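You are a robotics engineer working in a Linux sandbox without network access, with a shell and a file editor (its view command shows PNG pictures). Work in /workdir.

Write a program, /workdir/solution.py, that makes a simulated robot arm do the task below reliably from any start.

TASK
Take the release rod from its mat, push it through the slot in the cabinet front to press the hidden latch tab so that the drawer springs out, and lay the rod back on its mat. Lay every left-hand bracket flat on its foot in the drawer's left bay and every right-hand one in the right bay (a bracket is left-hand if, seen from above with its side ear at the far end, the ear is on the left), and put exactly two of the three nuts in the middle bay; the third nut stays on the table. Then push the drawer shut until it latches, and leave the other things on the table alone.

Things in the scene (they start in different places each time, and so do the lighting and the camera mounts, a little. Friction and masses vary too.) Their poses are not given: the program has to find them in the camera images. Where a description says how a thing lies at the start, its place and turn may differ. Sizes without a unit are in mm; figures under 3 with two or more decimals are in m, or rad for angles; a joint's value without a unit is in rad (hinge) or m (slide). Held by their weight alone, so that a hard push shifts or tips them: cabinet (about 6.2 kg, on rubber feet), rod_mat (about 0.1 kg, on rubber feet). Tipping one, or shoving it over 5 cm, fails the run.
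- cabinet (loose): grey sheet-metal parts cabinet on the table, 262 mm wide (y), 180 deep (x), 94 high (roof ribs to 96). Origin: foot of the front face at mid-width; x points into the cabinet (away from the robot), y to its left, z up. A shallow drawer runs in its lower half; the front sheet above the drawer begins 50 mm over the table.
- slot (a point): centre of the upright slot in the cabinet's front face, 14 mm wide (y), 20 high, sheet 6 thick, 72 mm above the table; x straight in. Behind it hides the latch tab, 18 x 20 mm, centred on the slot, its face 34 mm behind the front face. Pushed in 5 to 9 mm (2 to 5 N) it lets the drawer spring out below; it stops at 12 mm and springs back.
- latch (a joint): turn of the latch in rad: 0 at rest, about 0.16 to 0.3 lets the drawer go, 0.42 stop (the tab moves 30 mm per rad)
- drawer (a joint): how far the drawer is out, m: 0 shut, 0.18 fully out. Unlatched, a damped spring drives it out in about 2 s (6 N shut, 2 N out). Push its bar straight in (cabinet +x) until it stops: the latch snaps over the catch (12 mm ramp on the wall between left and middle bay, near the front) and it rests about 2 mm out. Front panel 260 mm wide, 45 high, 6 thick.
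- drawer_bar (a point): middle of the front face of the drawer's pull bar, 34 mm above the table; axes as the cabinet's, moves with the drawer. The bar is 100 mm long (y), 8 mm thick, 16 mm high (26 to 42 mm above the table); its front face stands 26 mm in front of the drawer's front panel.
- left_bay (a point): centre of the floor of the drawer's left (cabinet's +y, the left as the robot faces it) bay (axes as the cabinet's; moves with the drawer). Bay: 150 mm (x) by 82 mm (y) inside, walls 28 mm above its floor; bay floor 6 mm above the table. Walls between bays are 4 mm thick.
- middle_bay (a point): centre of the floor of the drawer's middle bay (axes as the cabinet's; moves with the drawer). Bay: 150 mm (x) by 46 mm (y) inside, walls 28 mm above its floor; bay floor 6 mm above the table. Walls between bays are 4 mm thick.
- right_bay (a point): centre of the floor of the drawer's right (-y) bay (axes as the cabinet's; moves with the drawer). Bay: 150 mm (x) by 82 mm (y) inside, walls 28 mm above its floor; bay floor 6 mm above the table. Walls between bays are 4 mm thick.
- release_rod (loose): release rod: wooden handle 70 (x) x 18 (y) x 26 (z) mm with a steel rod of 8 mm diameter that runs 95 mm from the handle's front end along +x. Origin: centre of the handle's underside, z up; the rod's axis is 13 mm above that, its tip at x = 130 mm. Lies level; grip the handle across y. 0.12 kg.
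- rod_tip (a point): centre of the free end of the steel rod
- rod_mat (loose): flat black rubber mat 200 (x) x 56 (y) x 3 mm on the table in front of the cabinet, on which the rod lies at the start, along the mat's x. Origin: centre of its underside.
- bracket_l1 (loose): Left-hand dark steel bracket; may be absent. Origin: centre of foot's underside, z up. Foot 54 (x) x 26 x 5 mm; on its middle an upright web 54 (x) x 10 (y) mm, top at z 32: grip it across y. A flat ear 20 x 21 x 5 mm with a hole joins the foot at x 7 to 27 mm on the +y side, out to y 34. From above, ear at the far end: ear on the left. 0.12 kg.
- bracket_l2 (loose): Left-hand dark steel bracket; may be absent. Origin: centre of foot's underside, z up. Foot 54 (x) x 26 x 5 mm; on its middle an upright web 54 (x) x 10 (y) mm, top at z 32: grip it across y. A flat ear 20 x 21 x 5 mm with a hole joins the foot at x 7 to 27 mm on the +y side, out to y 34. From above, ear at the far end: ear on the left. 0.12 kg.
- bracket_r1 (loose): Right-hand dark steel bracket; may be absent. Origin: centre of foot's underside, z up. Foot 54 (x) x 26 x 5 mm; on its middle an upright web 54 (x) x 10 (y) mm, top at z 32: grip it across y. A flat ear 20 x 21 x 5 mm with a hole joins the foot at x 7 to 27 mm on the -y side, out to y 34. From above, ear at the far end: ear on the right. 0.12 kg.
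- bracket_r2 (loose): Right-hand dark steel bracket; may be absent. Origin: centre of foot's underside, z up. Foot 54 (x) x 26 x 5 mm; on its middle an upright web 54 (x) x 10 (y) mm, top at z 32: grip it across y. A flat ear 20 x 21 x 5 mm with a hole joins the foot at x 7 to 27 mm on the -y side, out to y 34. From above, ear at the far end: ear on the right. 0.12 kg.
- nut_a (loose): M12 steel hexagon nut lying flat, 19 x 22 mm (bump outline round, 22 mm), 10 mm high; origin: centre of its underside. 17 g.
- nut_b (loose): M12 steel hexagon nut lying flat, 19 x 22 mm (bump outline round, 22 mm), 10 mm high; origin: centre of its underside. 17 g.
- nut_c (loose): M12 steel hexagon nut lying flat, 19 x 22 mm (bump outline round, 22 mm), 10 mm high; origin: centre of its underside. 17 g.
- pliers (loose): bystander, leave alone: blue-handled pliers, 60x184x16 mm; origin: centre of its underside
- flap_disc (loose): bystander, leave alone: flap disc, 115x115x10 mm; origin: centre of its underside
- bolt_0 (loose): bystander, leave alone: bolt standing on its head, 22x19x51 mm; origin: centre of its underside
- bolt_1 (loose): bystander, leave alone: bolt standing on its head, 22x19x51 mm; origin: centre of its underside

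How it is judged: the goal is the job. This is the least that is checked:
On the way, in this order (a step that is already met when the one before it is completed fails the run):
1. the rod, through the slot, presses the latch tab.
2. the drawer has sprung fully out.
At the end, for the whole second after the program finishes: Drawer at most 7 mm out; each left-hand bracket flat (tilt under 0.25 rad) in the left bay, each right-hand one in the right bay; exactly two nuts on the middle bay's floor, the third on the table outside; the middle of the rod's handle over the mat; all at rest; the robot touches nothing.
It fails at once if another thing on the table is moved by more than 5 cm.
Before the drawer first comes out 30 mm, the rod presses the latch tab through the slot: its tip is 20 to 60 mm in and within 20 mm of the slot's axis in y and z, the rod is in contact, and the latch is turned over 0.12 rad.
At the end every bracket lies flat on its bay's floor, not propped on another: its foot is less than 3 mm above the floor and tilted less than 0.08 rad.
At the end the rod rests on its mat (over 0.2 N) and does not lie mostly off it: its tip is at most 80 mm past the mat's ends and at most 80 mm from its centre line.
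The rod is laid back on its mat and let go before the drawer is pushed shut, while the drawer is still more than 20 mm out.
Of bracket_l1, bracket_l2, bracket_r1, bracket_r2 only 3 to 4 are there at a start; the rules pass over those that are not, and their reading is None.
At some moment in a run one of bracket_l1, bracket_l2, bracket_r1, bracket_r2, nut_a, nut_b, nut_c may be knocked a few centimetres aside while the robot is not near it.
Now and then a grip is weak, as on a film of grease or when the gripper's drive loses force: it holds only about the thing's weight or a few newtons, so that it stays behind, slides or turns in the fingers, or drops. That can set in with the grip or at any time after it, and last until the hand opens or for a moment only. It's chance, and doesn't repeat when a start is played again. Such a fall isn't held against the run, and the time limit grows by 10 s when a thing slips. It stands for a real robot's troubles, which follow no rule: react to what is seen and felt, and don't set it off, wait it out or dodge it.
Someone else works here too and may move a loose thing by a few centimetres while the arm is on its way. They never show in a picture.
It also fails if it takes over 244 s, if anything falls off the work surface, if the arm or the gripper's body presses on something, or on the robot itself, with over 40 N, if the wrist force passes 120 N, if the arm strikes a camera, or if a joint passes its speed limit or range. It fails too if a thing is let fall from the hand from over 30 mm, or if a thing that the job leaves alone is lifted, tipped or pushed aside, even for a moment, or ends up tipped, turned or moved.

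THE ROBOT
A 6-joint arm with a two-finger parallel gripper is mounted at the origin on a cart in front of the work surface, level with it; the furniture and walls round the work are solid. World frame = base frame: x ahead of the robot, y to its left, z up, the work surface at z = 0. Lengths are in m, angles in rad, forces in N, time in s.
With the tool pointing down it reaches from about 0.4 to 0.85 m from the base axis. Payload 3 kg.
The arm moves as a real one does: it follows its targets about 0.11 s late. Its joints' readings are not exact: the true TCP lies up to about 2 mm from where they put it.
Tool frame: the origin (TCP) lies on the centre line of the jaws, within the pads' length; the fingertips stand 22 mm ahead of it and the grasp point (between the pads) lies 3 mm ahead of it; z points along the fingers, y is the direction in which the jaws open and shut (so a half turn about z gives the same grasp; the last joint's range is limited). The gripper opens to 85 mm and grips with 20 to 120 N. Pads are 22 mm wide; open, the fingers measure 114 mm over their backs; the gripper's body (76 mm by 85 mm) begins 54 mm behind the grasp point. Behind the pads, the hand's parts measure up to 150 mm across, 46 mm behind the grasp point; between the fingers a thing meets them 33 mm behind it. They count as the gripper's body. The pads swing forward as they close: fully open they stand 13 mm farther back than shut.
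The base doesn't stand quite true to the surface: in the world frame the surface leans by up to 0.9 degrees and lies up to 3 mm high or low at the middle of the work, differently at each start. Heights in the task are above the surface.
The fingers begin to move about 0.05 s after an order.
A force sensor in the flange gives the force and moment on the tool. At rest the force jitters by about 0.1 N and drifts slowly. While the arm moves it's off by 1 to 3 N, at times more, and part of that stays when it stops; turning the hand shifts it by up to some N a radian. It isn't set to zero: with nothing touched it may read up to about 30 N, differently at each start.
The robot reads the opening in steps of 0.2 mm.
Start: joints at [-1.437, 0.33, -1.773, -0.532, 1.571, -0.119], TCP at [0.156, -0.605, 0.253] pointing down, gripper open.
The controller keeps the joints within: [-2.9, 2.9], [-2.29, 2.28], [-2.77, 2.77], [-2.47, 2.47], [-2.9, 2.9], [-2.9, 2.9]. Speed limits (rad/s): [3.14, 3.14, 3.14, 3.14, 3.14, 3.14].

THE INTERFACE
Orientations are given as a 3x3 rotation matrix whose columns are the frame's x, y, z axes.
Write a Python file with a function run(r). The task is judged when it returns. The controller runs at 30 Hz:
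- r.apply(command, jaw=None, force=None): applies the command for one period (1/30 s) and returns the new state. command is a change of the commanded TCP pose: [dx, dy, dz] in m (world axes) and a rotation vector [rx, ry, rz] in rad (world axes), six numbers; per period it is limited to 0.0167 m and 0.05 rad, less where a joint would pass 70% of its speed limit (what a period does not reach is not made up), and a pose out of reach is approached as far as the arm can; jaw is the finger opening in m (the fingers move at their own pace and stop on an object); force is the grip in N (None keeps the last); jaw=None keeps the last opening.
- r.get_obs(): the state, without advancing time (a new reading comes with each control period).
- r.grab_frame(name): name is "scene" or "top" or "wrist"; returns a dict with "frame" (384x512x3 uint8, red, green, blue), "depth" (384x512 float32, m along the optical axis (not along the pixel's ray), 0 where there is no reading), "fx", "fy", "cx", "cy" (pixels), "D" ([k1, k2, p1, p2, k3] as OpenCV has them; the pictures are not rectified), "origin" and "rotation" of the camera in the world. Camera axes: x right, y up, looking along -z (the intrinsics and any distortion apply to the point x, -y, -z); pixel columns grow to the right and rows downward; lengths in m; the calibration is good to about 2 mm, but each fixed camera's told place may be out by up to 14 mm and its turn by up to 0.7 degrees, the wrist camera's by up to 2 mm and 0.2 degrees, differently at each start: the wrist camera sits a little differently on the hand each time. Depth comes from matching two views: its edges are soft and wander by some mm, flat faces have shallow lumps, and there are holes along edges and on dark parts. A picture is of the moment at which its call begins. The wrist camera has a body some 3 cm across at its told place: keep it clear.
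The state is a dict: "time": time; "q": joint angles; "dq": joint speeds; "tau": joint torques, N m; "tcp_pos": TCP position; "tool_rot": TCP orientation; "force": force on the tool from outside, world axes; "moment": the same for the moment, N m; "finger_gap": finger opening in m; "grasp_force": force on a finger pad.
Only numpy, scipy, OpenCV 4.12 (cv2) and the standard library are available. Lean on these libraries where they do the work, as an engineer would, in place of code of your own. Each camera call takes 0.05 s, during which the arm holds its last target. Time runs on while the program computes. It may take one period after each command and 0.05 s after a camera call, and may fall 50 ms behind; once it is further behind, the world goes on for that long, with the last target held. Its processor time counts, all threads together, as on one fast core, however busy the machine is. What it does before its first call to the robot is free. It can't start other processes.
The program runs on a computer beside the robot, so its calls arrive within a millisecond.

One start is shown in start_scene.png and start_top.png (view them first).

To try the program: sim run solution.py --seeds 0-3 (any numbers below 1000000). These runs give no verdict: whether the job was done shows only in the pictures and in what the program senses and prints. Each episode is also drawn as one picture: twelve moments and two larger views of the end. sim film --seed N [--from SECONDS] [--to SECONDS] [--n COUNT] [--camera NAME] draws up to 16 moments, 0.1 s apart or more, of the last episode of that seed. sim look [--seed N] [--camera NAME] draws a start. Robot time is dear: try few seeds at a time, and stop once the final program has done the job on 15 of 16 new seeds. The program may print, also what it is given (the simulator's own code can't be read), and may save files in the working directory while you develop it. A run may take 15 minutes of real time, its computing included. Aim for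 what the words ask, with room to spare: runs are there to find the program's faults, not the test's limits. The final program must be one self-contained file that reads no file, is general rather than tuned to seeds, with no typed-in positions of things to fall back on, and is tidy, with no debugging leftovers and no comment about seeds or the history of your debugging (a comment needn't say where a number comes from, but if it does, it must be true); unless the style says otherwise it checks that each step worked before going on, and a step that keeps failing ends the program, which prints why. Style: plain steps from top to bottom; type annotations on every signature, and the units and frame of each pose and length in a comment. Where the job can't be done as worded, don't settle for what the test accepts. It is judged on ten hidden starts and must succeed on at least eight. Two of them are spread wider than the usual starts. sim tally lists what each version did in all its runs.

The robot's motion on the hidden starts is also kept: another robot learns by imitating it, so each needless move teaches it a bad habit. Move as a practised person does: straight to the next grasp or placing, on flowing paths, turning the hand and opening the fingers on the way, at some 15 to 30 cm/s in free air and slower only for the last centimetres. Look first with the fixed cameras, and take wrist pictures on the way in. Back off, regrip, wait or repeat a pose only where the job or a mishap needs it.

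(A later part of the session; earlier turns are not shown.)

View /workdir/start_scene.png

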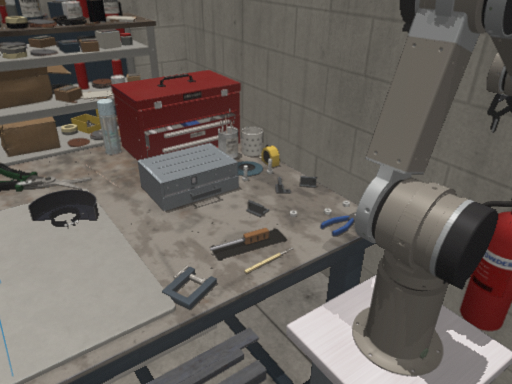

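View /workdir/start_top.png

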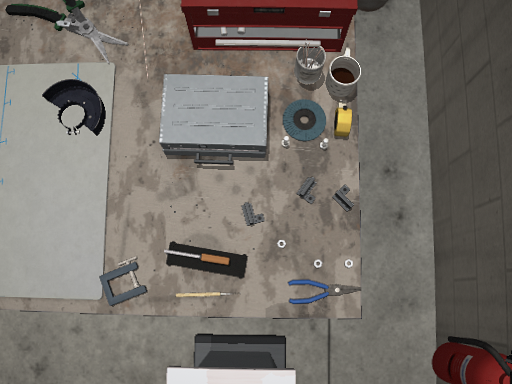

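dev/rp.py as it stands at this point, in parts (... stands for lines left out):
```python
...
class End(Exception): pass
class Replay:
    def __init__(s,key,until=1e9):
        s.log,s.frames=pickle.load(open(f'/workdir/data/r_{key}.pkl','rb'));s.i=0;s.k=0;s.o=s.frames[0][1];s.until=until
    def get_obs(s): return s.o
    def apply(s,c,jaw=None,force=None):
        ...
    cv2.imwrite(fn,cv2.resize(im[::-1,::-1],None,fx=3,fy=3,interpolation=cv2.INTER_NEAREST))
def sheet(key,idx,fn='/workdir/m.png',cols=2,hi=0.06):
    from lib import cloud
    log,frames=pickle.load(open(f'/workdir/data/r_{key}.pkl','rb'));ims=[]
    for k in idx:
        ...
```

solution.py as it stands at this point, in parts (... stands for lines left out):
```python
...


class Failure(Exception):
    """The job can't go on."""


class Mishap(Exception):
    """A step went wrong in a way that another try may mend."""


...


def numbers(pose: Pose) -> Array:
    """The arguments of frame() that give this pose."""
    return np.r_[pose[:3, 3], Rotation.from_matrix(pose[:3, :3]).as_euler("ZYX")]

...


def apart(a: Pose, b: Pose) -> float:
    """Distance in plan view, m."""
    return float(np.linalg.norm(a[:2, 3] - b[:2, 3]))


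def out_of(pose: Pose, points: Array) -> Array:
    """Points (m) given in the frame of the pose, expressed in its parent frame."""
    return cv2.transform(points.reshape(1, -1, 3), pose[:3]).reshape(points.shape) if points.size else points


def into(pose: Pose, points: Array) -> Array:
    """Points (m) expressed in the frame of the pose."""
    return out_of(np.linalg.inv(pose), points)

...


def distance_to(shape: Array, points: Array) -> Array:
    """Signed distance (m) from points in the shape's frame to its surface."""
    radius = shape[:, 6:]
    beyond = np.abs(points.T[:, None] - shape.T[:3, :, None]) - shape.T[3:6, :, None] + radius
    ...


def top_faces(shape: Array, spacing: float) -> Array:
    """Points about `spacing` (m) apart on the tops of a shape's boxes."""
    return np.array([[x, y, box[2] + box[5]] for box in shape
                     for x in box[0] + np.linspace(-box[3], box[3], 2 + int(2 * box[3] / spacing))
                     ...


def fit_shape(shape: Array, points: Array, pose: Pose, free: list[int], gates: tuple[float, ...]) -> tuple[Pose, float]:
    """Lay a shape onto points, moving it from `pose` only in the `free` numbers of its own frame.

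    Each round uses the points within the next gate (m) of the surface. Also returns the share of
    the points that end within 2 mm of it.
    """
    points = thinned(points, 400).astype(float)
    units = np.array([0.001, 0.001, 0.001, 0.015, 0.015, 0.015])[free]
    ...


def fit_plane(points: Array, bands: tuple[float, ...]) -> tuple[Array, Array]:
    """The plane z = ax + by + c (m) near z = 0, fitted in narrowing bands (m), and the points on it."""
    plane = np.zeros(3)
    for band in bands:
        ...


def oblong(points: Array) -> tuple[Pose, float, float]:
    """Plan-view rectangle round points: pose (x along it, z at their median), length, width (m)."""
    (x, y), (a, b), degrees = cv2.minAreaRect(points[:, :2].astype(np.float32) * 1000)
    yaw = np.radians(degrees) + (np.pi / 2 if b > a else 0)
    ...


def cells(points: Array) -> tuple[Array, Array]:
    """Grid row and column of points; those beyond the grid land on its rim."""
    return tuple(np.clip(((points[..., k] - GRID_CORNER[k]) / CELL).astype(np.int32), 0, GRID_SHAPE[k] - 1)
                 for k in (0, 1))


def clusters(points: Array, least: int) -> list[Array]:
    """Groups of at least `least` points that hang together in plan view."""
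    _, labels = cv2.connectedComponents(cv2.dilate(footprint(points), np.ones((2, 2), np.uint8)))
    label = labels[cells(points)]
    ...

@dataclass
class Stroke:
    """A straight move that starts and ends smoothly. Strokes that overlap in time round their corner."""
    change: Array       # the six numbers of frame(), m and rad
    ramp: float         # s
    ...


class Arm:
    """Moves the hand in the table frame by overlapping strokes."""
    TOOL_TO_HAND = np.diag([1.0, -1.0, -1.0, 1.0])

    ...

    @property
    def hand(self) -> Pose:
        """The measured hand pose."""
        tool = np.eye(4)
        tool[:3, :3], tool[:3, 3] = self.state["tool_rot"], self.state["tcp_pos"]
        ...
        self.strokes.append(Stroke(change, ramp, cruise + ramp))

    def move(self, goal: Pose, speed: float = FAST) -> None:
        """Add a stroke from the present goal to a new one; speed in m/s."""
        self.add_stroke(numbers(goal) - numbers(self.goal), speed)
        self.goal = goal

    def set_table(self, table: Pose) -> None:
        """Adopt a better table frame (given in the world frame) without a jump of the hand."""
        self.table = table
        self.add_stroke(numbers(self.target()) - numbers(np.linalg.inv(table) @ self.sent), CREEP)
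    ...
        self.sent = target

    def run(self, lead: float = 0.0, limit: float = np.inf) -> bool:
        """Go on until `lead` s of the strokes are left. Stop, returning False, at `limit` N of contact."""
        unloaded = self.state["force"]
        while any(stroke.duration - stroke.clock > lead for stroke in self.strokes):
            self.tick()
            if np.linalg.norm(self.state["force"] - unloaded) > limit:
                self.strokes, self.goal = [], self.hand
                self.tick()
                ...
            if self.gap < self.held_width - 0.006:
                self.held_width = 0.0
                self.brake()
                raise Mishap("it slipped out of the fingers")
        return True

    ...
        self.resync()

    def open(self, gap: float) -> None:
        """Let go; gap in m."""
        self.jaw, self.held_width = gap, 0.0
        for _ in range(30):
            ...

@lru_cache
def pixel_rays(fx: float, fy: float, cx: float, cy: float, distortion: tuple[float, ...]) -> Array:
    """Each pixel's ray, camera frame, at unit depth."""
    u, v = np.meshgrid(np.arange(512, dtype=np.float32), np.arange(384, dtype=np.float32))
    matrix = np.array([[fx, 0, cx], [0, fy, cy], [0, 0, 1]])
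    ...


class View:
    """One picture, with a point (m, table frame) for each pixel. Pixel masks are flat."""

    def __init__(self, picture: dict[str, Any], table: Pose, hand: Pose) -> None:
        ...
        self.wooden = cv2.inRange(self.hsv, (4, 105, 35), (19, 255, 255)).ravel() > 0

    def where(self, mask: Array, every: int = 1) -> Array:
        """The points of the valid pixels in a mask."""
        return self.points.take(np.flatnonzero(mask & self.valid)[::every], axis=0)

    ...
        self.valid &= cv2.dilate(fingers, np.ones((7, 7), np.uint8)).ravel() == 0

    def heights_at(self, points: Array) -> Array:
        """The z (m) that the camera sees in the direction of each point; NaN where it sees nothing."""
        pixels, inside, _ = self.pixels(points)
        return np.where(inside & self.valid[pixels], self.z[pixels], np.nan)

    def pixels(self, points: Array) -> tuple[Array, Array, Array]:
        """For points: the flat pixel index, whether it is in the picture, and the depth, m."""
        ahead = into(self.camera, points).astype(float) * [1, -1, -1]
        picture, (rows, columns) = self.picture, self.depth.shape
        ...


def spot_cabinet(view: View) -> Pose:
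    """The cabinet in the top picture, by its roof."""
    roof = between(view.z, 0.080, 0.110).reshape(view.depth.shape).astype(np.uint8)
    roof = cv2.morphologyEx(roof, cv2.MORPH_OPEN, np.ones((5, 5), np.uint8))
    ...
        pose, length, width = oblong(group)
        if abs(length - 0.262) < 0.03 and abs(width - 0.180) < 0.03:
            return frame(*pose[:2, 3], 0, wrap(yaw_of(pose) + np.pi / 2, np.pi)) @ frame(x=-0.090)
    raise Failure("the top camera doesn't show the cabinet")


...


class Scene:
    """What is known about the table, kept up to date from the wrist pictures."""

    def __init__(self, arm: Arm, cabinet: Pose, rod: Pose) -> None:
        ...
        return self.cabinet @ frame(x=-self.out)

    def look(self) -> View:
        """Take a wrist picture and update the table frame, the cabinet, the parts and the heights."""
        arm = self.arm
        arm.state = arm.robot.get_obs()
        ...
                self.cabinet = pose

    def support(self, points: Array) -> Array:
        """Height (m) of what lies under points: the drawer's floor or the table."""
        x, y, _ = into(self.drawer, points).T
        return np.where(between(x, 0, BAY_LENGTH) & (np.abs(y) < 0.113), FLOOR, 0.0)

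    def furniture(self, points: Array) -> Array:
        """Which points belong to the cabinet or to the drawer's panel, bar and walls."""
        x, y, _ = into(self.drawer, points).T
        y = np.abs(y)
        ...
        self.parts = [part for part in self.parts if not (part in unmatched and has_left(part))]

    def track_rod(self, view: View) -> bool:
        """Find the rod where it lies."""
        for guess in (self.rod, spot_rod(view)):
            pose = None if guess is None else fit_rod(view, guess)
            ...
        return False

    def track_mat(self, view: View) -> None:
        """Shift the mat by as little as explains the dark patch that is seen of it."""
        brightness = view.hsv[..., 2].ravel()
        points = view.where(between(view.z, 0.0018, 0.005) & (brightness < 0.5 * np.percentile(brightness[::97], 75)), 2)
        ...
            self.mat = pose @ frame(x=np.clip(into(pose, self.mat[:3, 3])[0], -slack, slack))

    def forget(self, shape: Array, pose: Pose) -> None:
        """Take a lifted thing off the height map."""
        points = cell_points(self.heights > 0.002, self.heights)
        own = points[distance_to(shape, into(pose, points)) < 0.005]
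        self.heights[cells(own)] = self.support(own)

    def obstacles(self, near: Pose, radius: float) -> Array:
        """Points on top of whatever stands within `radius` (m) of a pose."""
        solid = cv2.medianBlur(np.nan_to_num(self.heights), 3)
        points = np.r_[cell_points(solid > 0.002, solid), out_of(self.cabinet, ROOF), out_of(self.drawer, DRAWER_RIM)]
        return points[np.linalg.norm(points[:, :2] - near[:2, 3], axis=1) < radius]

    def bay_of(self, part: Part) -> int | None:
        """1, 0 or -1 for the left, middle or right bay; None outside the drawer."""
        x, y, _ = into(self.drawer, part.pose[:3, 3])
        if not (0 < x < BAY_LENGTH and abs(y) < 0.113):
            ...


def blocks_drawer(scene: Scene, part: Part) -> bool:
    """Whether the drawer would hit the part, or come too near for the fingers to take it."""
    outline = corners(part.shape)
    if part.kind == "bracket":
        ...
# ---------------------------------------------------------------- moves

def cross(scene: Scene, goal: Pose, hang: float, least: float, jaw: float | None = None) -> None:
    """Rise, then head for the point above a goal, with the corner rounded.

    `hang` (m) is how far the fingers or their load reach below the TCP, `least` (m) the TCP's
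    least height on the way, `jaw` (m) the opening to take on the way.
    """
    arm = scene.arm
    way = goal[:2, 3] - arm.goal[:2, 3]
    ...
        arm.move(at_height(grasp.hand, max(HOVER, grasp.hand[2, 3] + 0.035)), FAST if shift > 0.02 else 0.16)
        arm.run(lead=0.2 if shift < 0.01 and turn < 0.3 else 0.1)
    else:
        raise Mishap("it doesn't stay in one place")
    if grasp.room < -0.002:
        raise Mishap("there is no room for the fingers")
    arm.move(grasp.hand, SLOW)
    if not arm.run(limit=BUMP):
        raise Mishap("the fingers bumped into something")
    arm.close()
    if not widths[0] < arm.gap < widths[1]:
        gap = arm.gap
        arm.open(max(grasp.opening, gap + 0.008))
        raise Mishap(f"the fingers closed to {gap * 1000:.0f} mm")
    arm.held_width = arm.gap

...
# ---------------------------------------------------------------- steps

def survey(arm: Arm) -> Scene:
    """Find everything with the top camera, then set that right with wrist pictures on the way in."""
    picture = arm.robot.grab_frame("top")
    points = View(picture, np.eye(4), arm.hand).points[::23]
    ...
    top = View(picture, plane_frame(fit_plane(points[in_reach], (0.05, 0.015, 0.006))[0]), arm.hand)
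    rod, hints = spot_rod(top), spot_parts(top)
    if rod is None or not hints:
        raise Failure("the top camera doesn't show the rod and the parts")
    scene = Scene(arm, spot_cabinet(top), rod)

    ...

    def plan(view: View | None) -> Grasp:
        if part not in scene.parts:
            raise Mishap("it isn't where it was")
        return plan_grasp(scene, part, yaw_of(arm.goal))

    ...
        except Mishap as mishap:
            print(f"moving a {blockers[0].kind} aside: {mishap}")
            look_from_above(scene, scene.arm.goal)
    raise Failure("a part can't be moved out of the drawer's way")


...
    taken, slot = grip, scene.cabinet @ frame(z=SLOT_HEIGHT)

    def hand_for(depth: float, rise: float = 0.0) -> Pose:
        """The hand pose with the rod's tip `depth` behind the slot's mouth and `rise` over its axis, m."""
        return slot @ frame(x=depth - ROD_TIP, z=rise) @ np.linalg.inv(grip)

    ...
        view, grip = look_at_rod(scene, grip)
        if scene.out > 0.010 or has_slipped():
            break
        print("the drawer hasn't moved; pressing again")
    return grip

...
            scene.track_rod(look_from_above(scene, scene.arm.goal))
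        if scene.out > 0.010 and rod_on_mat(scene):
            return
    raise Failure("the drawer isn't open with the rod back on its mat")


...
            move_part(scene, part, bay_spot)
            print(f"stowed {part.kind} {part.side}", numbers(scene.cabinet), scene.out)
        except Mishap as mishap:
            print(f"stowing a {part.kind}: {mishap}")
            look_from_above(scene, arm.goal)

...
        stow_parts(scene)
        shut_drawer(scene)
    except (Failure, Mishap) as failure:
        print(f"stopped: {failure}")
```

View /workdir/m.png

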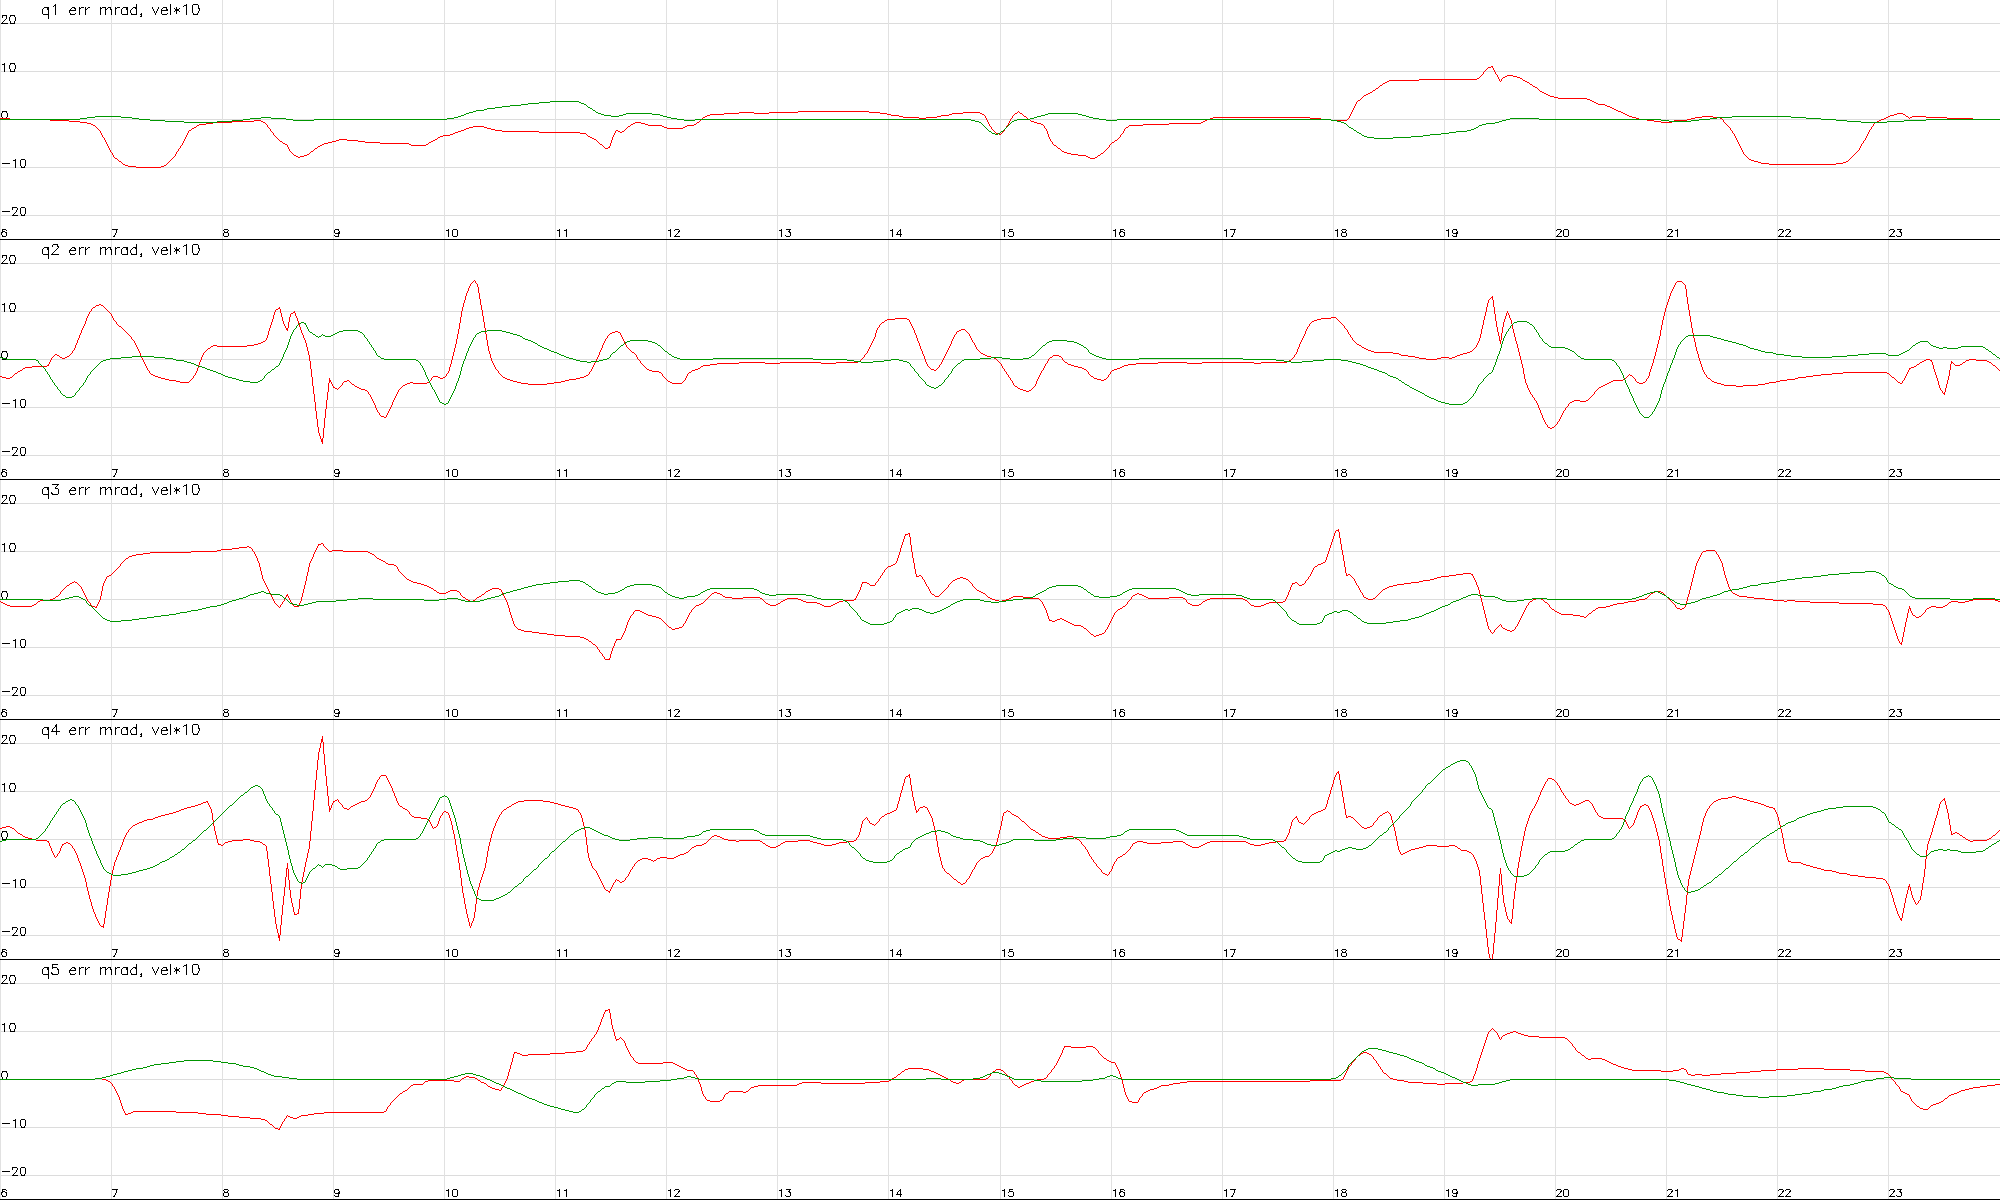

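```bash
cd /workdir; cp solution.py dev/v1_solution.py; cat > solution.py <<'E'
"""Open the cabinet's drawer with the release rod, stow the brackets and two nuts, shut the drawer.

The steps are at the end of the file: run() calls them in order. The top camera gives the layout;
wrist pictures taken on the way to each grasp and placing give the exact poses.

Lengths are in m, angles in rad, forces in N, times in s. A Pose is a 4x4 matrix. Frames:
  table    the world frame, levelled onto the measured work surface (z is the height over it);
           every pose and point is in this frame unless its comment names another
  hand     at the TCP, x as the tool's, y along the jaws' travel, z from the fingers to the wrist
  cabinet  as in the task; the drawer frame is the same frame drawn out with the drawer
  rod      at the middle of the handle, on the rod's axis, x towards the tip
  part     a bracket's or nut's own frame, as in the task (a nut's x points to a corner)
A "grip" is the pose of a held thing in the hand frame.
"""
from __future__ import annotations

from collections.abc import Callable
from dataclasses import dataclass
from functools import lru_cache
from itertools import product
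from typing import Any

import cv2
import numpy as np
from numpy.linalg import inv, norm
from scipy.optimize import least_squares
from scipy.spatial.transform import Rotation

Array = np.ndarray
Pose = np.ndarray

cv2.setNumThreads(1)

# Motion
PERIOD = 1 / 30         # s
FAST = 0.27             # m/s, in free air
BRISK = 0.16            # m/s, going down towards things
SLOW = 0.10             # m/s, the last centimetres to a grasp
CREEP = 0.025           # m/s, up to a contact
TURN_RATE = 1.35        # rad/s
RAMP = 0.36             # s, to get up to speed
YAW_RANGE = 2.1         # rad, table frame: the hand's yaw that the last joint always allows
GRIP_FORCE = 60.0       # N
BUMP = 10.0             # N, a change of force that means an unplanned contact
TRIES = 6

# Hand
FINGERTIP = 0.022       # m, hand frame: the fingertips' distance below the TCP
FINGER = 0.0145         # m, thickness of a finger
PAD = 0.011             # m, half the width of a pad
LENS = np.array([0.084, 0.013, 0.120])  # m, hand frame: the wrist camera
LEAN = -0.45            # rad, the hand's pitch with the rod, so that the camera sees the slot ahead
CARRY = 0.060           # m, least height of a carried thing's underside
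CRUISE = 0.115          # m, least height of the empty hand's TCP between things
HOVER = 0.075           # m, height of the TCP at the last picture before a grasp

# Things. A shape is a list of boxes: centre x y z and half sizes x y z, in m.
CABINET = np.array([[0.090, 0, 0.048, 0.090, 0.131, 0.048]])        # cabinet frame
DRAWER = np.array([[-0.003, 0, 0.0255, 0.003, 0.130, 0.0225],       # drawer frame: panel, bar, walls
                   [-0.028, 0, 0.034, 0.004, 0.050, 0.008],
                   [0.152, 0, 0.020, 0.002, 0.113, 0.014],
                   *[[0.075, y, 0.020, 0.075, 0.002, 0.014] for y in (-0.111, -0.025, 0.025, 0.111)]])
ROD = np.array([[0, 0, 0, 0.035, 0.009, 0.013],                     # rod frame: handle, steel
                [0.0825, 0, 0, 0.0475, 0.004, 0.004]])
LEFT_BRACKET = np.array([[0, 0, 0.0025, 0.027, 0.013, 0.0025],      # part frame: foot, web, ear
                         [0, 0, 0.016, 0.027, 0.005, 0.016],
                         [0.017, 0.0235, 0.0025, 0.010, 0.0105, 0.0025]])
NUT = np.array([[0, 0, 0.005, 0.0105, 0.0095, 0.005]])              # part frame
MAT = np.array([[0, 0, 0.0015, 0.100, 0.028, 0.0015]])              # the mat's own frame
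ROD_TIP = 0.130         # m, rod frame x
ROD_ON_MAT = -0.030     # m, mat frame x of the handle's middle with the whole rod on the mat
SLOT_HEIGHT = 0.072     # m, cabinet frame z
TAB = 0.034             # m, cabinet frame x of the latch tab's face
BAR = -0.032            # m, drawer frame x of the bar's front face
TRAVEL = 0.180          # m, how far the drawer comes out
AJAR = 0.012            # m; a drawer that is farther out than this is unlatched
FLOOR = 0.006           # m, drawer frame z of the bays' floor
BAY_LENGTH = 0.150      # m, from drawer frame x = 0
SIDE_BAY = 0.068        # m, drawer frame y of the left bay's centre; the right one mirrors it
BRACKET_SEATS = (0.041, 0.109)  # m, drawer frame x of the two brackets in a bay
NUT_SEATS = (0.048, 0.098)      # m, drawer frame x of the two nuts

# Plan-view grid over the arm's reach
CELL = 0.002                            # m
GRID_CORNER = np.array([0.24, -0.46])   # m, table frame x and y
GRID_SHAPE = (340, 460)


class Failure(Exception):
    """The job can't go on."""


class Mishap(Exception):
    """A step went wrong in a way that another try may mend."""


# ---------------------------------------------------------------- geometry

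def frame(x: float = 0, y: float = 0, z: float = 0, yaw: float = 0, pitch: float = 0, roll: float = 0) -> Pose:
    pose = np.eye(4)
    pose[:3, :3] = Rotation.from_euler("ZYX", [yaw, pitch, roll]).as_matrix()
    pose[:3, 3] = x, y, z
    return pose


def numbers(pose: Pose) -> Array:
    """The arguments of frame() that give this pose."""
    return np.r_[pose[:3, 3], Rotation.from_matrix(pose[:3, :3]).as_euler("ZYX")]


def along(origin: Array, direction: Array) -> Pose:
    """The pose at a point (m) with x along a direction and y level."""
    dx, dy, dz = direction / norm(direction)
    return frame(*origin, np.arctan2(dy, dx), -np.arcsin(dz))


def yaw_of(pose: Pose) -> float:
    return float(np.arctan2(pose[1, 0], pose[0, 0]))


def wrap(angle: float, period: float = 2 * np.pi) -> float:
    return (angle + period / 2) % period - period / 2


def at_height(pose: Pose, z: float) -> Pose:
    moved = pose.copy()
    moved[2, 3] = z
    return moved


def apart(a: Pose, b: Pose) -> float:
    """Distance in plan view, m."""
    return float(norm(a[:2, 3] - b[:2, 3]))


def out_of(pose: Pose, points: Array) -> Array:
    """Points (m) given in the frame of the pose, expressed in its parent frame."""
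    return cv2.transform(points.reshape(1, -1, 3), pose[:3]).reshape(points.shape) if points.size else points


def into(pose: Pose, points: Array) -> Array:
    """Points (m) expressed in the frame of the pose."""
    return out_of(inv(pose), points)


def between(values: Array, low: float, high: float) -> Array:
    return (values > low) & (values < high)


def thinned(points: Array, count: int) -> Array:
    return points[::len(points) // count + 1]


def commonest(values: Array, least: int) -> float | None:
    """The middle of the densest 6 mm of some lengths (m), if at least `least` lie there."""
    values = np.sort(values)
    counts = np.searchsorted(values, values + 0.006) - np.arange(len(values))
    if counts.max(initial=0) < least:
        return None
    return float(values[counts.argmax() + counts.max() // 2])


def corners(shape: Array) -> Array:
    return (shape[:, None, :3] + np.array(list(product((-1, 1), repeat=3))) * shape[:, None, 3:]).reshape(-1, 3)


def top_faces(shape: Array, spacing: float) -> Array:
    """Points about `spacing` (m) apart on the tops of a shape's boxes."""
    return np.array([[x, y, box[2] + box[5]] for box in shape
                     for x in box[0] + np.linspace(-box[3], box[3], 2 + int(2 * box[3] / spacing))
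                     for y in box[1] + np.linspace(-box[4], box[4], 2 + int(2 * box[4] / spacing))])


ROOF = top_faces(CABINET, 0.006)            # m, cabinet frame
DRAWER_RIM = top_faces(DRAWER, 0.005)       # m, drawer frame


def distance_to(shape: Array, points: Array) -> Array:
    """Signed distance (m) from points in the shape's frame to its surface."""
    beyond = np.abs(points.T[:, None] - shape.T[:3, :, None]) - shape.T[3:, :, None]
    return (norm(np.maximum(beyond, 0), axis=0) + np.minimum(beyond.max(0), 0)).min(0)


def fit_shape(shape: Array, points: Array, pose: Pose, free: list[int], gates: tuple[float, ...]) -> tuple[Pose, float]:
    """Lay a shape onto points, moving it from `pose` only in the `free` numbers of its own frame.

    Each round uses the points within the next gate (m) of the surface. Also returns the share of
    the points that end within 2 mm of it.
    """
    points = thinned(points, 400).astype(float)
    units = np.array([0.001, 0.001, 0.001, 0.015, 0.015, 0.015])[free]      # m and rad

    def step(values: Array) -> Pose:
        change = np.zeros(6)
        change[free] = values * units
        return frame(*change)

    def misfit(values: Array, near: Array) -> Array:
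        return np.r_[distance_to(shape, into(step(values), near)) * 1000, 0.15 * values]

    for gate in gates:
        near = into(pose, points)
        near = near[np.abs(distance_to(shape, near)) < gate]
        if len(near) < 30:
            return pose, 0.0
        result = least_squares(misfit, np.zeros(len(free)), args=(near,), loss="soft_l1", f_scale=gate * 300,
                               x_scale=gate * 500, max_nfev=4)
        pose = pose @ step(result.x)
    return pose, float(np.mean(np.abs(distance_to(shape, into(pose, points))) < 0.002))


def fit_line(points: Array, heading: Array) -> Pose:
    """A pose on the line through points (m), with x along it, roughly towards `heading`."""
    line = cv2.fitLine(thinned(points, 500).astype(np.float32), cv2.DIST_HUBER, 0.002, 1e-4, 1e-3).ravel().astype(float)
    return along(line[3:], line[:3] * np.copysign(1, line[:3] @ heading))


def fit_plane(points: Array, bands: tuple[float, ...]) -> tuple[Array, Array]:
    """The plane z = ax + by + c (m) near z = 0, fitted in narrowing bands (m), and the points on it."""
    plane = np.zeros(3)
    for band in bands:
        on = points[np.abs(points[:, 2] - points[:, :2] @ plane[:2] - plane[2]) < band]
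        if len(on) < 200:
            return np.zeros(3), on[:0]
        plane = np.linalg.lstsq(np.c_[on[:, :2], np.ones(len(on))], on[:, 2], rcond=None)[0]
    return plane, on


def plane_frame(plane: Array) -> Pose:
    return frame(z=plane[2], pitch=-np.arctan(plane[0]), roll=np.arctan(plane[1]))


def oblong(points: Array) -> tuple[Pose, float, float]:
    """Plan-view rectangle round points: pose (x along it, z at their median), length, width (m)."""
    (x, y), (a, b), degrees = cv2.minAreaRect(points[:, :2].astype(np.float32) * 1000)
    yaw = np.radians(degrees) + (np.pi / 2 if b > a else 0)
    return frame(x / 1000, y / 1000, np.median(points[:, 2]), wrap(yaw, np.pi)), max(a, b) / 1000, min(a, b) / 1000


def cells(points: Array) -> tuple[Array, ...]:
    """Grid row and column of points; those beyond the grid land on its rim."""
    return tuple(np.clip(((points[..., k] - GRID_CORNER[k]) / CELL).astype(np.int32), 0, GRID_SHAPE[k] - 1)
                 for k in (0, 1))


def cell_points(chosen: Array, heights: Array) -> Array:
    rows, columns = np.nonzero(chosen)
    return np.c_[GRID_CORNER + (np.c_[rows, columns] + 0.5) * CELL, heights[rows, columns]]


def footprint(points: Array) -> Array:
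    image = np.zeros(GRID_SHAPE, np.uint8)
    image[cells(points)] = 1
    return image


def square(size: int) -> Array:
    return np.ones((size, size), np.uint8)


def clusters(points: Array, least: int) -> list[Array]:
    """Groups of at least `least` points that hang together in plan view."""
    label = cv2.connectedComponents(cv2.dilate(footprint(points), square(2)))[1][cells(points)]
    return [points[label == k] for k in np.flatnonzero(np.bincount(label) >= least)]


# ---------------------------------------------------------------- the arm

def within_reach(hand: Pose) -> bool:
    """Whether the elbow and the wrist have room at a hand pose; the lengths (m) are the arm's links."""
    upper, fore = 0.362, 0.315
    wrist = hand[:3, 3] + 0.205 * hand[:3, 2]
    heading = np.arctan2(wrist[1], wrist[0]) - np.arcsin(0.074 / norm(wrist[:2]))
    outward = np.array([np.cos(heading), np.sin(heading), 0])
    lean = np.arctan2(-hand[:3, 2] @ outward, hand[2, 2])
    out, up = wrist @ outward - 0.232 * np.cos(lean), wrist[2] - 0.232 * np.sin(lean) - 0.276   # joint 4 from joint 2
    span = np.hypot(out, up)
    if not 0.15 < span < 0.66 or up < -0.16 or abs(yaw_of(hand)) > YAW_RANGE:
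        return False
    forearm = np.arctan2(out, up) + np.arccos((span ** 2 + fore ** 2 - upper ** 2) / (2 * span * fore))
    return np.pi / 2 - lean - forearm > -2.42


@dataclass
class Stroke:
    """A straight move that starts and ends smoothly. Strokes that overlap in time round their corner."""
    change: Array       # the six numbers of frame(), m and rad
    ramp: float         # s
    duration: float     # s
    clock: float = 0.0  # s

    def still_to_go(self) -> Array:
        def run_up(t: float) -> float:
            u = min(max(t / self.ramp, 0.0), 1.0)
            return self.ramp * (u ** 3 - u ** 4 / 2) + max(t - self.ramp, 0.0)

        cruise = self.duration - self.ramp
        return self.change * (1 - (run_up(self.clock) - run_up(self.clock - cruise)) / cruise)


class Arm:
    """Moves the hand in the table frame by overlapping strokes."""
    TOOL_TO_HAND = np.diag([1.0, -1.0, -1.0, 1.0])

    def __init__(self, robot: Any) -> None:
        self.robot = robot
        self.state = robot.get_obs()
        self.table = np.eye(4)          # the table frame in the world frame
        self.sent = self.hand           # commanded hand pose, world frame
        self.goal = self.hand           # hand pose once all strokes have ended
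        self.strokes: list[Stroke] = []
        self.jaw = self.gap             # ordered opening, m
        self.held_width = 0.0           # m; 0 with an empty hand

    @property
    def hand(self) -> Pose:
        """The measured hand pose."""
        tool = np.eye(4)
        tool[:3, :3], tool[:3, 3] = self.state["tool_rot"], self.state["tcp_pos"]
        return inv(self.table) @ tool @ self.TOOL_TO_HAND

    @property
    def gap(self) -> float:
        """The measured opening, m."""
        return self.state["finger_gap"]

    def target(self) -> Pose:
        """The hand pose that the strokes ask for now."""
        return frame(*(numbers(self.goal) - sum(stroke.still_to_go() for stroke in self.strokes)))

    def add_stroke(self, change: Array, speed: float) -> None:
        cruise = max(norm(change[:3]) / speed, norm(change[3:]) / TURN_RATE)
        ramp = RAMP * np.sqrt(np.clip(speed / FAST, 0.3, 1.0))
        if cruise < ramp:
            cruise = ramp = max(np.sqrt(cruise * ramp), 0.1)
        self.strokes.append(Stroke(change, ramp, cruise + ramp))

    def move(self, goal: Pose, speed: float = FAST) -> None:
        """Add a stroke from the present goal to a new one; speed in m/s."""
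        self.add_stroke(numbers(goal) - numbers(self.goal), speed)
        self.goal = goal

    def set_table(self, table: Pose) -> None:
        """Adopt a better table frame (given in the world frame) without a jump of the hand."""
        self.table = table
        self.add_stroke(numbers(self.target()) - numbers(inv(table) @ self.sent), CREEP)

    def tick(self, pace: float = 1.0) -> None:
        """One control period. The pace eases off where a joint gets fast, so that no command is cut short."""
        pace *= min(1.0, (1.65 / max(np.abs(self.state["dq"]).max(), 1e-3)) ** 2)
        for stroke in self.strokes:
            stroke.clock += PERIOD * pace
        self.strokes = [stroke for stroke in self.strokes if stroke.clock < stroke.duration]
        target = self.table @ self.target()
        shift = target[:3, 3] - self.sent[:3, 3]
        turn = Rotation.from_matrix(target[:3, :3] @ self.sent[:3, :3].T).as_rotvec()
        command = np.r_[shift, turn] / max(1.0, norm(shift) / 0.016, norm(turn) / 0.049)
        self.state = self.robot.apply(command, jaw=self.jaw, force=GRIP_FORCE)
        self.sent[:3, 3] += command[:3]
        self.sent[:3, :3] = Rotation.from_rotvec(command[3:]).as_matrix() @ self.sent[:3, :3]

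    def run(self, lead: float = 0.0, limit: float = np.inf, unloaded: Array | None = None) -> bool:
        """Go on until `lead` s of the strokes are left.

        Stops and returns False once the force is `limit` N off `unloaded` (N, world axes; by default
        the present force). Raises a Mishap if the load leaves the fingers.
        """
        unloaded = self.state["force"] if unloaded is None else unloaded
        while any(stroke.duration - stroke.clock > lead for stroke in self.strokes):
            self.tick()
            if norm(self.state["force"] - unloaded) > limit:
                self.strokes, self.goal = [], self.hand
                self.tick()
                return False
            if self.gap < self.held_width - 0.006:
                self.held_width = 0.0
                self.brake()
                raise Mishap("it slipped out of the fingers")
        return True

    def brake(self) -> None:
        for pace in np.linspace(0.9, 0.1, 7):
            self.tick(pace)
        self.goal, self.strokes = self.target(), []

    def wait(self, seconds: float) -> None:
        for _ in range(round(seconds / PERIOD)):
            self.tick()

    def close(self) -> None:
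        self.jaw = 0.0
        self.wait(0.13)
        for _ in range(30):
            before = self.gap
            self.tick()
            if before - self.gap < 0.0003 and (self.state["grasp_force"] > 0 or self.gap < 0.003):
                break
        if norm(self.hand[:3, 3] - self.goal[:3, 3]) > 0.010:   # the controller has left some motion out
            self.goal = self.hand
            self.sent = self.table @ self.goal

    def open(self, gap: float) -> None:
        """Let go; gap in m."""
        self.jaw, self.held_width = gap, 0.0
        for _ in range(30):
            self.tick()
            if self.gap > gap - 0.003:
                break


# ---------------------------------------------------------------- pictures

@lru_cache
def pixel_rays(fx: float, fy: float, cx: float, cy: float, distortion: tuple[float, ...]) -> Array:
    """Each pixel's ray, camera frame, at unit depth."""
    u, v = np.meshgrid(np.arange(512, dtype=np.float32), np.arange(384, dtype=np.float32))
    matrix = np.array([[fx, 0, cx], [0, fy, cy], [0, 0, 1]])
    flat = cv2.undistortPoints(cv2.merge([u, v]).reshape(-1, 1, 2), matrix, np.array(distortion)).reshape(384, 512, 2)
    return cv2.merge([flat[..., 0], -flat[..., 1], -np.ones_like(u)])


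class View:
    """One picture, with a point (m, table frame) for each pixel. Pixel masks are flat."""

    def __init__(self, picture: dict[str, Any], table: Pose, hand: Pose) -> None:
        self.picture = picture
        self.hand = hand                # where the hand was at that moment
        self.depth = cv2.medianBlur(picture["depth"], 3)
        self.hsv = cv2.cvtColor(picture["frame"], cv2.COLOR_RGB2HSV)
        camera = np.eye(4)
        camera[:3, :3], camera[:3, 3] = picture["rotation"], picture["origin"]
        self.camera = inv(table) @ camera
        rays = pixel_rays(picture["fx"], picture["fy"], picture["cx"], picture["cy"], tuple(picture["D"]))
        self.points = out_of(self.camera, rays * cv2.merge([self.depth] * 3)).reshape(-1, 3)
        self.z = self.points[:, 2].copy()
        self.valid = self.depth.ravel() > 0
        self.crisp = cv2.morphologyEx(self.depth, cv2.MORPH_GRADIENT, square(3)).ravel() < 0.004    # off the soft edges
        self.wooden = cv2.inRange(self.hsv, (4, 105, 35), (19, 255, 255)).ravel() > 0

    def where(self, mask: Array, every: int = 1) -> Array:
        """The points of the valid pixels in a mask."""
        return self.points.take(np.flatnonzero(mask & self.valid)[::every], axis=0)

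    def level(self, plane: Array) -> None:
        """Bring the plane z = ax + by + c (m) to z = 0."""
        shear = np.eye(4)
        shear[2] -= plane[0], plane[1], 0, plane[2]
        self.points, self.camera = out_of(shear, self.points), shear @ self.camera
        self.z = self.points[:, 2].copy()

    def drop_fingers(self, held_width: float) -> None:
        """Blank out the hand, but not a load of this width (m) between the pads."""
        close = np.flatnonzero(self.valid & (self.depth.ravel() < 0.175))
        x, y, z = np.ascontiguousarray(into(self.hand, self.points.take(close, axis=0)).T)
        pads = (np.abs(x) < PAD + 0.005) & between(np.abs(y), held_width / 2 - 0.001, 0.07) & (z > -FINGERTIP - 0.005)
        links = (np.abs(x) < 0.03) & (np.abs(y) < 0.09) & (z > 0.014)
        fingers = np.zeros(self.depth.shape, np.uint8)
        fingers.ravel()[close[pads | links]] = 1
        self.valid &= cv2.dilate(fingers, square(7)).ravel() == 0

    def pixels(self, points: Array) -> tuple[Array, Array, Array]:
        """For points: the flat pixel index, whether it is in the picture, and the depth, m."""
        ahead = into(self.camera, points).astype(float) * [1, -1, -1]
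        picture, (rows, columns) = self.picture, self.depth.shape
        matrix = np.array([[picture["fx"], 0, picture["cx"]], [0, picture["fy"], picture["cy"]], [0, 0, 1]])
        u, v = cv2.projectPoints(ahead, np.zeros(3), np.zeros(3), matrix, picture["D"])[0].reshape(-1, 2).round().T
        inside = between(u, -1, columns) & between(v, -1, rows) & (np.hypot(*ahead.T[:2]) < ahead[:, 2])
        return np.where(inside, v * columns + u, 0).astype(int), inside, ahead[:, 2]

    def heights_at(self, points: Array) -> Array:
        """The z (m) that the camera sees in the direction of each point; NaN where it sees nothing."""
        pixels, inside, _ = self.pixels(points)
        return np.where(inside & self.valid[pixels], self.z[pixels], np.nan)


# ---------------------------------------------------------------- finding things

@dataclass(eq=False)
class Part:
    kind: str           # "bracket" or "nut"
    pose: Pose
    side: int = 0       # a bracket's hand: 1 left, -1 right, 0 not known yet
    seen: bool = True   # whether the wrist camera has seen it where it is

    @property
    def shape(self) -> Array:
        if self.kind == "nut":
            return NUT
        return LEFT_BRACKET * [1, self.side, 1, 1, 1, 1] if self.side else LEFT_BRACKET[:2]

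    @property
    def upright(self) -> bool:
        return self.pose[2, 2] > 0.999


def spot_cabinet(view: View) -> Pose:
    """The cabinet in the top picture, by its roof."""
    roof = between(view.z, 0.080, 0.110).reshape(view.depth.shape).astype(np.uint8)
    for group in clusters(view.where(cv2.morphologyEx(roof, cv2.MORPH_OPEN, square(5)).ravel() > 0), 3000):
        pose, length, width = oblong(group)
        if abs(length - 0.262) < 0.03 and abs(width - 0.180) < 0.03:
            return frame(*pose[:2, 3], 0, wrap(yaw_of(pose) + np.pi / 2, np.pi)) @ frame(x=-0.090)
    raise Failure("the top camera doesn't show the cabinet")


def spot_rod(view: View) -> list[Pose]:
    """The rod, roughly, by its wooden handle: both ways round, the likelier one first."""
    steel = np.linspace([0.045, 0, 0.004], [0.120, 0, 0.004], 30)     # m, rod frame
    for group in clusters(view.where(view.wooden & between(view.z, 0.010, 0.090)), 80):
        pose, length, width = oblong(group)
        if 0.035 < length < 0.085 and width < 0.040:
            ways = [pose @ frame(z=-0.012, yaw=yaw) for yaw in (0, np.pi)]
            return sorted(ways, key=lambda way: -np.nansum(np.minimum(view.heights_at(out_of(way, steel)), pose[2, 3])))
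    return []


def spot_parts(view: View) -> list[Part]:
    """Likely brackets (grey ridges) and nuts (bright rings on low bumps) in the top picture."""
    x, y, _ = view.points.T
    reachable = view.valid & between(x * x + y * y, 0.36 ** 2, 0.88 ** 2)
    parts = []
    for group in clusters(view.where(reachable & between(view.z, 0.013, 0.2)), 30):
        pose, length, width = oblong(group)
        if 0.040 < length < 0.070 and width < 0.028 and 0.017 < group[:, 2].max() < 0.042:
            if np.median(view.hsv.reshape(-1, 3)[view.pixels(group)[0], 1]) < 70:
                parts.append(Part("bracket", at_height(pose, 0), seen=False))
    ring = cv2.circle(np.zeros((9, 9), np.uint8), (4, 4), 3, 1)
    round_it = between(np.hypot(*np.mgrid[-7:8, -7:8]), 5.2, 7.2)       # pixels
    light = np.log(view.hsv[..., 2].astype(np.float32) + 10)
    on_ring = (cv2.filter2D(light, -1, ring / ring.sum()) + cv2.erode(light, ring)) / 2
    score = on_ring - np.maximum(light, cv2.filter2D(light, -1, round_it / round_it.sum()))
    z = view.z.reshape(score.shape).clip(-0.01, 0.05)
    bump = cv2.blur(z, (5, 5)) - cv2.filter2D(z, -1, round_it / round_it.sum())
    peaks = (score > 0.08) & (score == cv2.dilate(score, square(9))) & (bump > 0.002) & (cv2.dilate(z, square(13)) < 0.018)
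    found = np.flatnonzero(peaks.ravel() & reachable)
    for pixel in found[np.argsort(-score.ravel()[found])][:3]:
        parts.append(Part("nut", frame(*view.points[pixel, :2]), seen=False))
    return parts


def find_brackets(view: View, points: Array, support: Callable[[Array], Array]) -> list[Part]:
    """Brackets flat on their feet, among crisp points whose z (m) is the height over their support."""
    quarters = list(product((1, -1), repeat=2))
    ear = np.array(list(product(np.linspace(0.010, 0.024, 5), np.linspace(0.017, 0.031, 5), [0.005])))   # m, part frame
    found = []
    for web in clusters(points[between(points[:, 2], 0.029, 0.036)], 60):
        pose, length, width = oblong(web)
        if not (0.044 < length < 0.060 and 0.003 < width < 0.015):
            continue
        x, y, z = into(at_height(pose, 0), web).T
        (slope, rise), (offset, height) = np.polyfit(x, np.c_[y, z], 1)
        if abs(rise) > 0.05 or abs(height - 0.032) > 0.002:
            continue
        pose = at_height(pose, support(pose[:3, 3])) @ frame(y=offset, yaw=np.arctan(slope))
        places = np.concatenate([ear * [end, side, 1] for end, side in quarters])
        z = view.heights_at(out_of(pose, places)).reshape(4, -1) - pose[2, 3]
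        scores = between(z, 0.0036, 0.0075).mean(1) - (z < 0.0025).mean(1)
        runner_up, best = np.argsort(scores)[-2:]
        end, side = quarters[best]
        sure = scores[best] > -0.1 and scores[runner_up] < (scores[best] - 0.4 if scores[best] > 0.5 else -0.3)
        found.append(Part("bracket", pose @ frame(yaw=0 if end > 0 else np.pi), end * side if sure else 0))
    return found


def find_nuts(view: View, points: Array, support: Callable[[Array], Array]) -> list[Part]:
    """Nuts in full view, among points whose z (m) is the height over their support."""
    radius = np.hypot(*np.mgrid[-5:6, -5:6]) * CELL
    ring, hole = between(radius, 0.0065, 0.0097), radius < 0.003
    rim = points[between(points[:, 2], 0.007, 0.0145)]
    score = cv2.filter2D(footprint(rim).astype(np.float32), -1, ring / ring.sum() - 0.3 * hole / hole.sum())
    circle = np.array([[np.cos(angle), np.sin(angle), 0] for angle in np.arange(24) * np.pi / 12])
    found = []
    for peak in cell_points((score > 0.72) & (score == cv2.dilate(score, square(9))), score):
        top = rim[(np.abs(rim[:, 0] - peak[0]) < 0.014) & (np.abs(rim[:, 1] - peak[1]) < 0.014) & (rim[:, 2] > 0.008)]
        if len(top) < 30 or any(apart(nut.pose, frame(*peak)) < 0.015 for nut in found):
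            continue
        centre = np.r_[top[:, :2].mean(0), support(peak) + 0.010]
        on_rim, round_it = (view.heights_at(centre + size * circle) - support(peak) for size in (0.008, 0.016))
        if between(on_rim, 0.005, 0.0145).mean() > 0.9 and (round_it < 0.0065).mean() > 0.45:
            spokes = (top[:, :2] - centre[:2]) @ [1, 1j]
            outer = spokes[between(np.abs(spokes), 0.008, 0.0125)]
            found.append(Part("nut", frame(*centre[:2], support(peak), np.angle(np.sum(outer ** 6)) / 6)))
    return found


def fit_bracket(view: View, shape: Array, points: Array, guesses: list[Pose]) -> Pose | None:
    """A bracket in any attitude: it must explain the points and fill no space that is seen to be empty."""
    inside = top_faces(shape - [0, 0, 0, 0.002, 0.002, 0.002], 0.006)
    inside = np.r_[inside, inside * [1, 1, 0.5]]

    def scored(guess: Pose, gates: tuple[float, ...]) -> tuple[float, Pose]:
        pose, share = fit_shape(shape, points, guess, [0, 1, 2, 3, 4, 5], gates)
        solid = out_of(pose, inside)
        return share - 2 * np.mean((view.heights_at(solid) < solid[:, 2] - 0.002) | (solid[:, 2] < 0)), pose

    rough = sorted((scored(guess, (0.03, 0.012)) for guess in guesses), key=lambda result: -result[0])
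    score, pose = max((scored(pose, (0.008, 0.005, 0.003)) for _, pose in rough[:5]), key=lambda result: result[0])
    return pose if score > 0.6 else None


def fit_rod(view: View, guess: Pose) -> Pose | None:
    """The rod's pose from a wrist picture and a rough pose: the handle's front end and the line of the steel."""
    raised = view.crisp & (view.z > 0.009)
    handle, steel = view.where(raised & view.wooden, 2), view.where(raised & ~view.wooden, 2)
    handle = handle[norm(handle - guess[:3, 3], axis=1) < 0.08]
    if len(handle) < 100:
        return None
    top = fit_line(handle, guess[:3, 0])
    for _ in range(2):
        x, _, z = into(top, handle).T
        top = fit_line(handle[z > np.percentile(z, 80) - 0.003], guess[:3, 0])
    x, y, z = into(top, steel).T
    ahead = x - np.percentile(into(top, handle)[:, 0], 99.5)
    steel = steel[between(ahead, 0.012, 0.085) & (np.hypot(y, z + 0.007) < 0.006 + 0.1 * ahead)]
    for band in (0.005, 0.003, 0.003):
        if len(steel) < 60:
            return None
        ridge = fit_line(steel, top[:3, 0])
        steel = steel[norm(into(ridge, steel)[:, 1:], axis=1) < band]
    if np.ptp(into(ridge, steel)[:, 0]) < 0.035 or ridge[:3, 0] @ top[:3, 0] < 0.98:
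        return None
    _, y, z = into(ridge, view.camera[:3, 3])
    sink = -0.0033 / np.hypot(y, z)     # the axis lies 3.3 mm behind the side that the camera sees
    return ridge @ frame(np.percentile(into(ridge, handle)[:, 0], 99.5) - 0.034, sink * y, sink * z)


def find_slot(view: View, cabinet: Pose) -> Pose | None:
    """The slot's mouth: a hole in the front sheet, in the middle of a dark bezel."""
    step = 0.0005                       # m
    ys = np.arange(-0.12, 0.12, step)   # m, cabinet frame
    y, z = np.meshgrid(ys, SLOT_HEIGHT + np.arange(0, 0.008, 0.0015))
    pixels, inside, expected = view.pixels(out_of(cabinet, np.c_[np.zeros(y.size), y.ravel(), z.ravel()]))
    depth = view.depth.ravel()[pixels]
    hole = (inside & ((depth > expected + 0.006) | (depth == 0))).reshape(y.shape)
    light = view.hsv.reshape(-1, 3)[pixels, 2].reshape(y.shape)
    offset = np.abs(np.arange(-30, 31) * step)
    slot, bezel, sheet = (between(offset, *span) for span in ((-1, 0.007), (0.0075, 0.0110), (0.0110, 0.0145)))
    openness = np.convolve(hole.mean(0), slot / slot.sum() - sheet / sheet.sum(), "same")
    if openness.max() < 0.6:
        return None
    contrast = np.convolve(light.mean(0), sheet / sheet.sum() - bezel / bezel.sum(), "same")
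    contrast[np.abs(ys - ys[openness.argmax()]) > 0.002] = 0
    return cabinet @ frame(y=ys[(contrast if contrast.max() > 3 else openness).argmax()], z=SLOT_HEIGHT)


class Scene:
    """What is known about the table, kept up to date from the wrist pictures."""

    def __init__(self, arm: Arm, cabinet: Pose, rod: Pose) -> None:
        self.arm = arm
        self.cabinet = cabinet
        self.out = 0.002                # m, how far the drawer is out
        self.rod = rod
        self.mat = at_height(rod, 0) @ frame(x=-ROD_ON_MAT)
        self.parts: list[Part] = []
        self.lost: list[Part] = []      # dropped or gone from their places, with their last known poses
        self.bracket_count = 0          # how many there were at the start
        self.heights = np.full(GRID_SHAPE, np.nan, np.float32)      # m; NaN where not seen yet
        self.surface = np.empty((0, 3))                             # m, world frame: points of the table

    @property
    def drawer(self) -> Pose:
        return self.cabinet @ frame(x=-self.out)

    def look(self) -> View:
        """Take a wrist picture and update the table frame, the cabinet, the parts and the heights."""
        arm = self.arm
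        arm.state = arm.robot.get_obs()
        view = View(arm.robot.grab_frame("wrist"), arm.table, arm.hand)
        view.drop_fingers(arm.held_width)
        ground = view.where(view.valid, 97)
        ground[:, 2] -= self.support(ground)
        learning = len(self.surface) < 1200
        plane, surface = fit_plane(ground, (0.015, 0.005, 0.002) if learning else (0.0025, 0.0015))
        if learning and len(surface):
            self.surface = np.r_[self.surface, out_of(arm.table, thinned(surface, 400))]
            arm.set_table(plane_frame(fit_plane(self.surface, (0.05,))[0]))
        view.level(plane)
        self.track_cabinet(view)
        self.track_parts(view)
        if not arm.held_width:
            tops = view.where(view.crisp, 2)
            self.heights[cells(tops)] = tops[:, 2]
        return view

    def track_cabinet(self, view: View) -> None:
        """The drawer's panel, bar and walls give the turn and the sideways place, the front sheet the rest."""
        points = view.where(view.crisp & between(view.z, 0.016, 0.090), 3)
        x, y, z = into(self.cabinet, points).T
        sheet = commonest(x[(z > 0.056) & (np.abs(x) < 0.04) & (np.abs(y) < 0.125)], 250)
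        panel = commonest(x[between(z, 0.043, 0.0495) & between(x, -TRAVEL - 0.05, 0.03) & between(np.abs(y), 0.04, 0.12)], 70)
        front = -self.out if panel is None else panel + 0.003   # m, cabinet frame x of the drawer frame
        face = self.cabinet[:3, 3] if sheet is None else out_of(self.cabinet, np.array([sheet, 0, 0]))
        drawer = self.cabinet @ frame(x=front)
        near = points[between(x, front + BAR - 0.01, max(front + 0.002, -0.005)) & (np.abs(y) < 0.16) & (z < 0.05)]
        if len(near) > 500:
            for shift in (0, -0.015, 0.015, -0.03, 0.03):       # m, in case the cabinet has been moved
                pose, share = fit_shape(DRAWER, near, drawer @ frame(y=shift), [1, 3] if panel is None else [0, 1, 3], (0.010, 0.003))
                if share > 0.35:
                    drawer = pose
                    break
        out = into(drawer, face)[0]
        if panel is not None and (sheet is not None or max(out, self.out) > 0.03) or sheet is not None and self.out > 0.03:
            self.out = max(float(out), 0.0)
        self.cabinet = drawer @ frame(x=self.out)

    def support(self, points: Array) -> Array:
        """Height (m) of what lies under points: the drawer's floor or the table."""
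        x, y, _ = into(self.drawer, points).T
        return np.where(between(x, 0, BAY_LENGTH) & (np.abs(y) < 0.113), FLOOR, 0.0)

    def furniture(self, points: Array) -> Array:
        """Which points belong to the cabinet or to the drawer's panel, bar and walls."""
        x, y, z = np.ascontiguousarray(into(self.drawer, points).T)
        y = np.abs(y)
        walls = ((np.abs(y - 0.025) < 0.004) | (y > 0.107) | (x > BAY_LENGTH - 0.002)) & (z < 0.036)
        catch = (np.abs(y - 0.025) < 0.006) & between(x, 0.015, 0.042) & (z < 0.048)
        return (between(x, self.out - 0.003, self.out + 0.19) & (y < 0.136)
                | between(x, -0.009, 0.002) & (y < 0.133) & (z < 0.050)
                | between(x, BAR - 0.003, 0) & (y < 0.053) & (z < 0.044)
                | between(x, 0, BAY_LENGTH + 0.007) & (y < 0.116) & (walls | catch))

    def track_parts(self, view: View) -> None:
        chosen = np.flatnonzero(view.valid & ~view.wooden & between(view.z, 0.0072, 0.045))
        chosen = chosen[~self.furniture(view.points.take(chosen, axis=0))]
        points = view.points.take(chosen, axis=0)
        points[:, 2] -= self.support(points)
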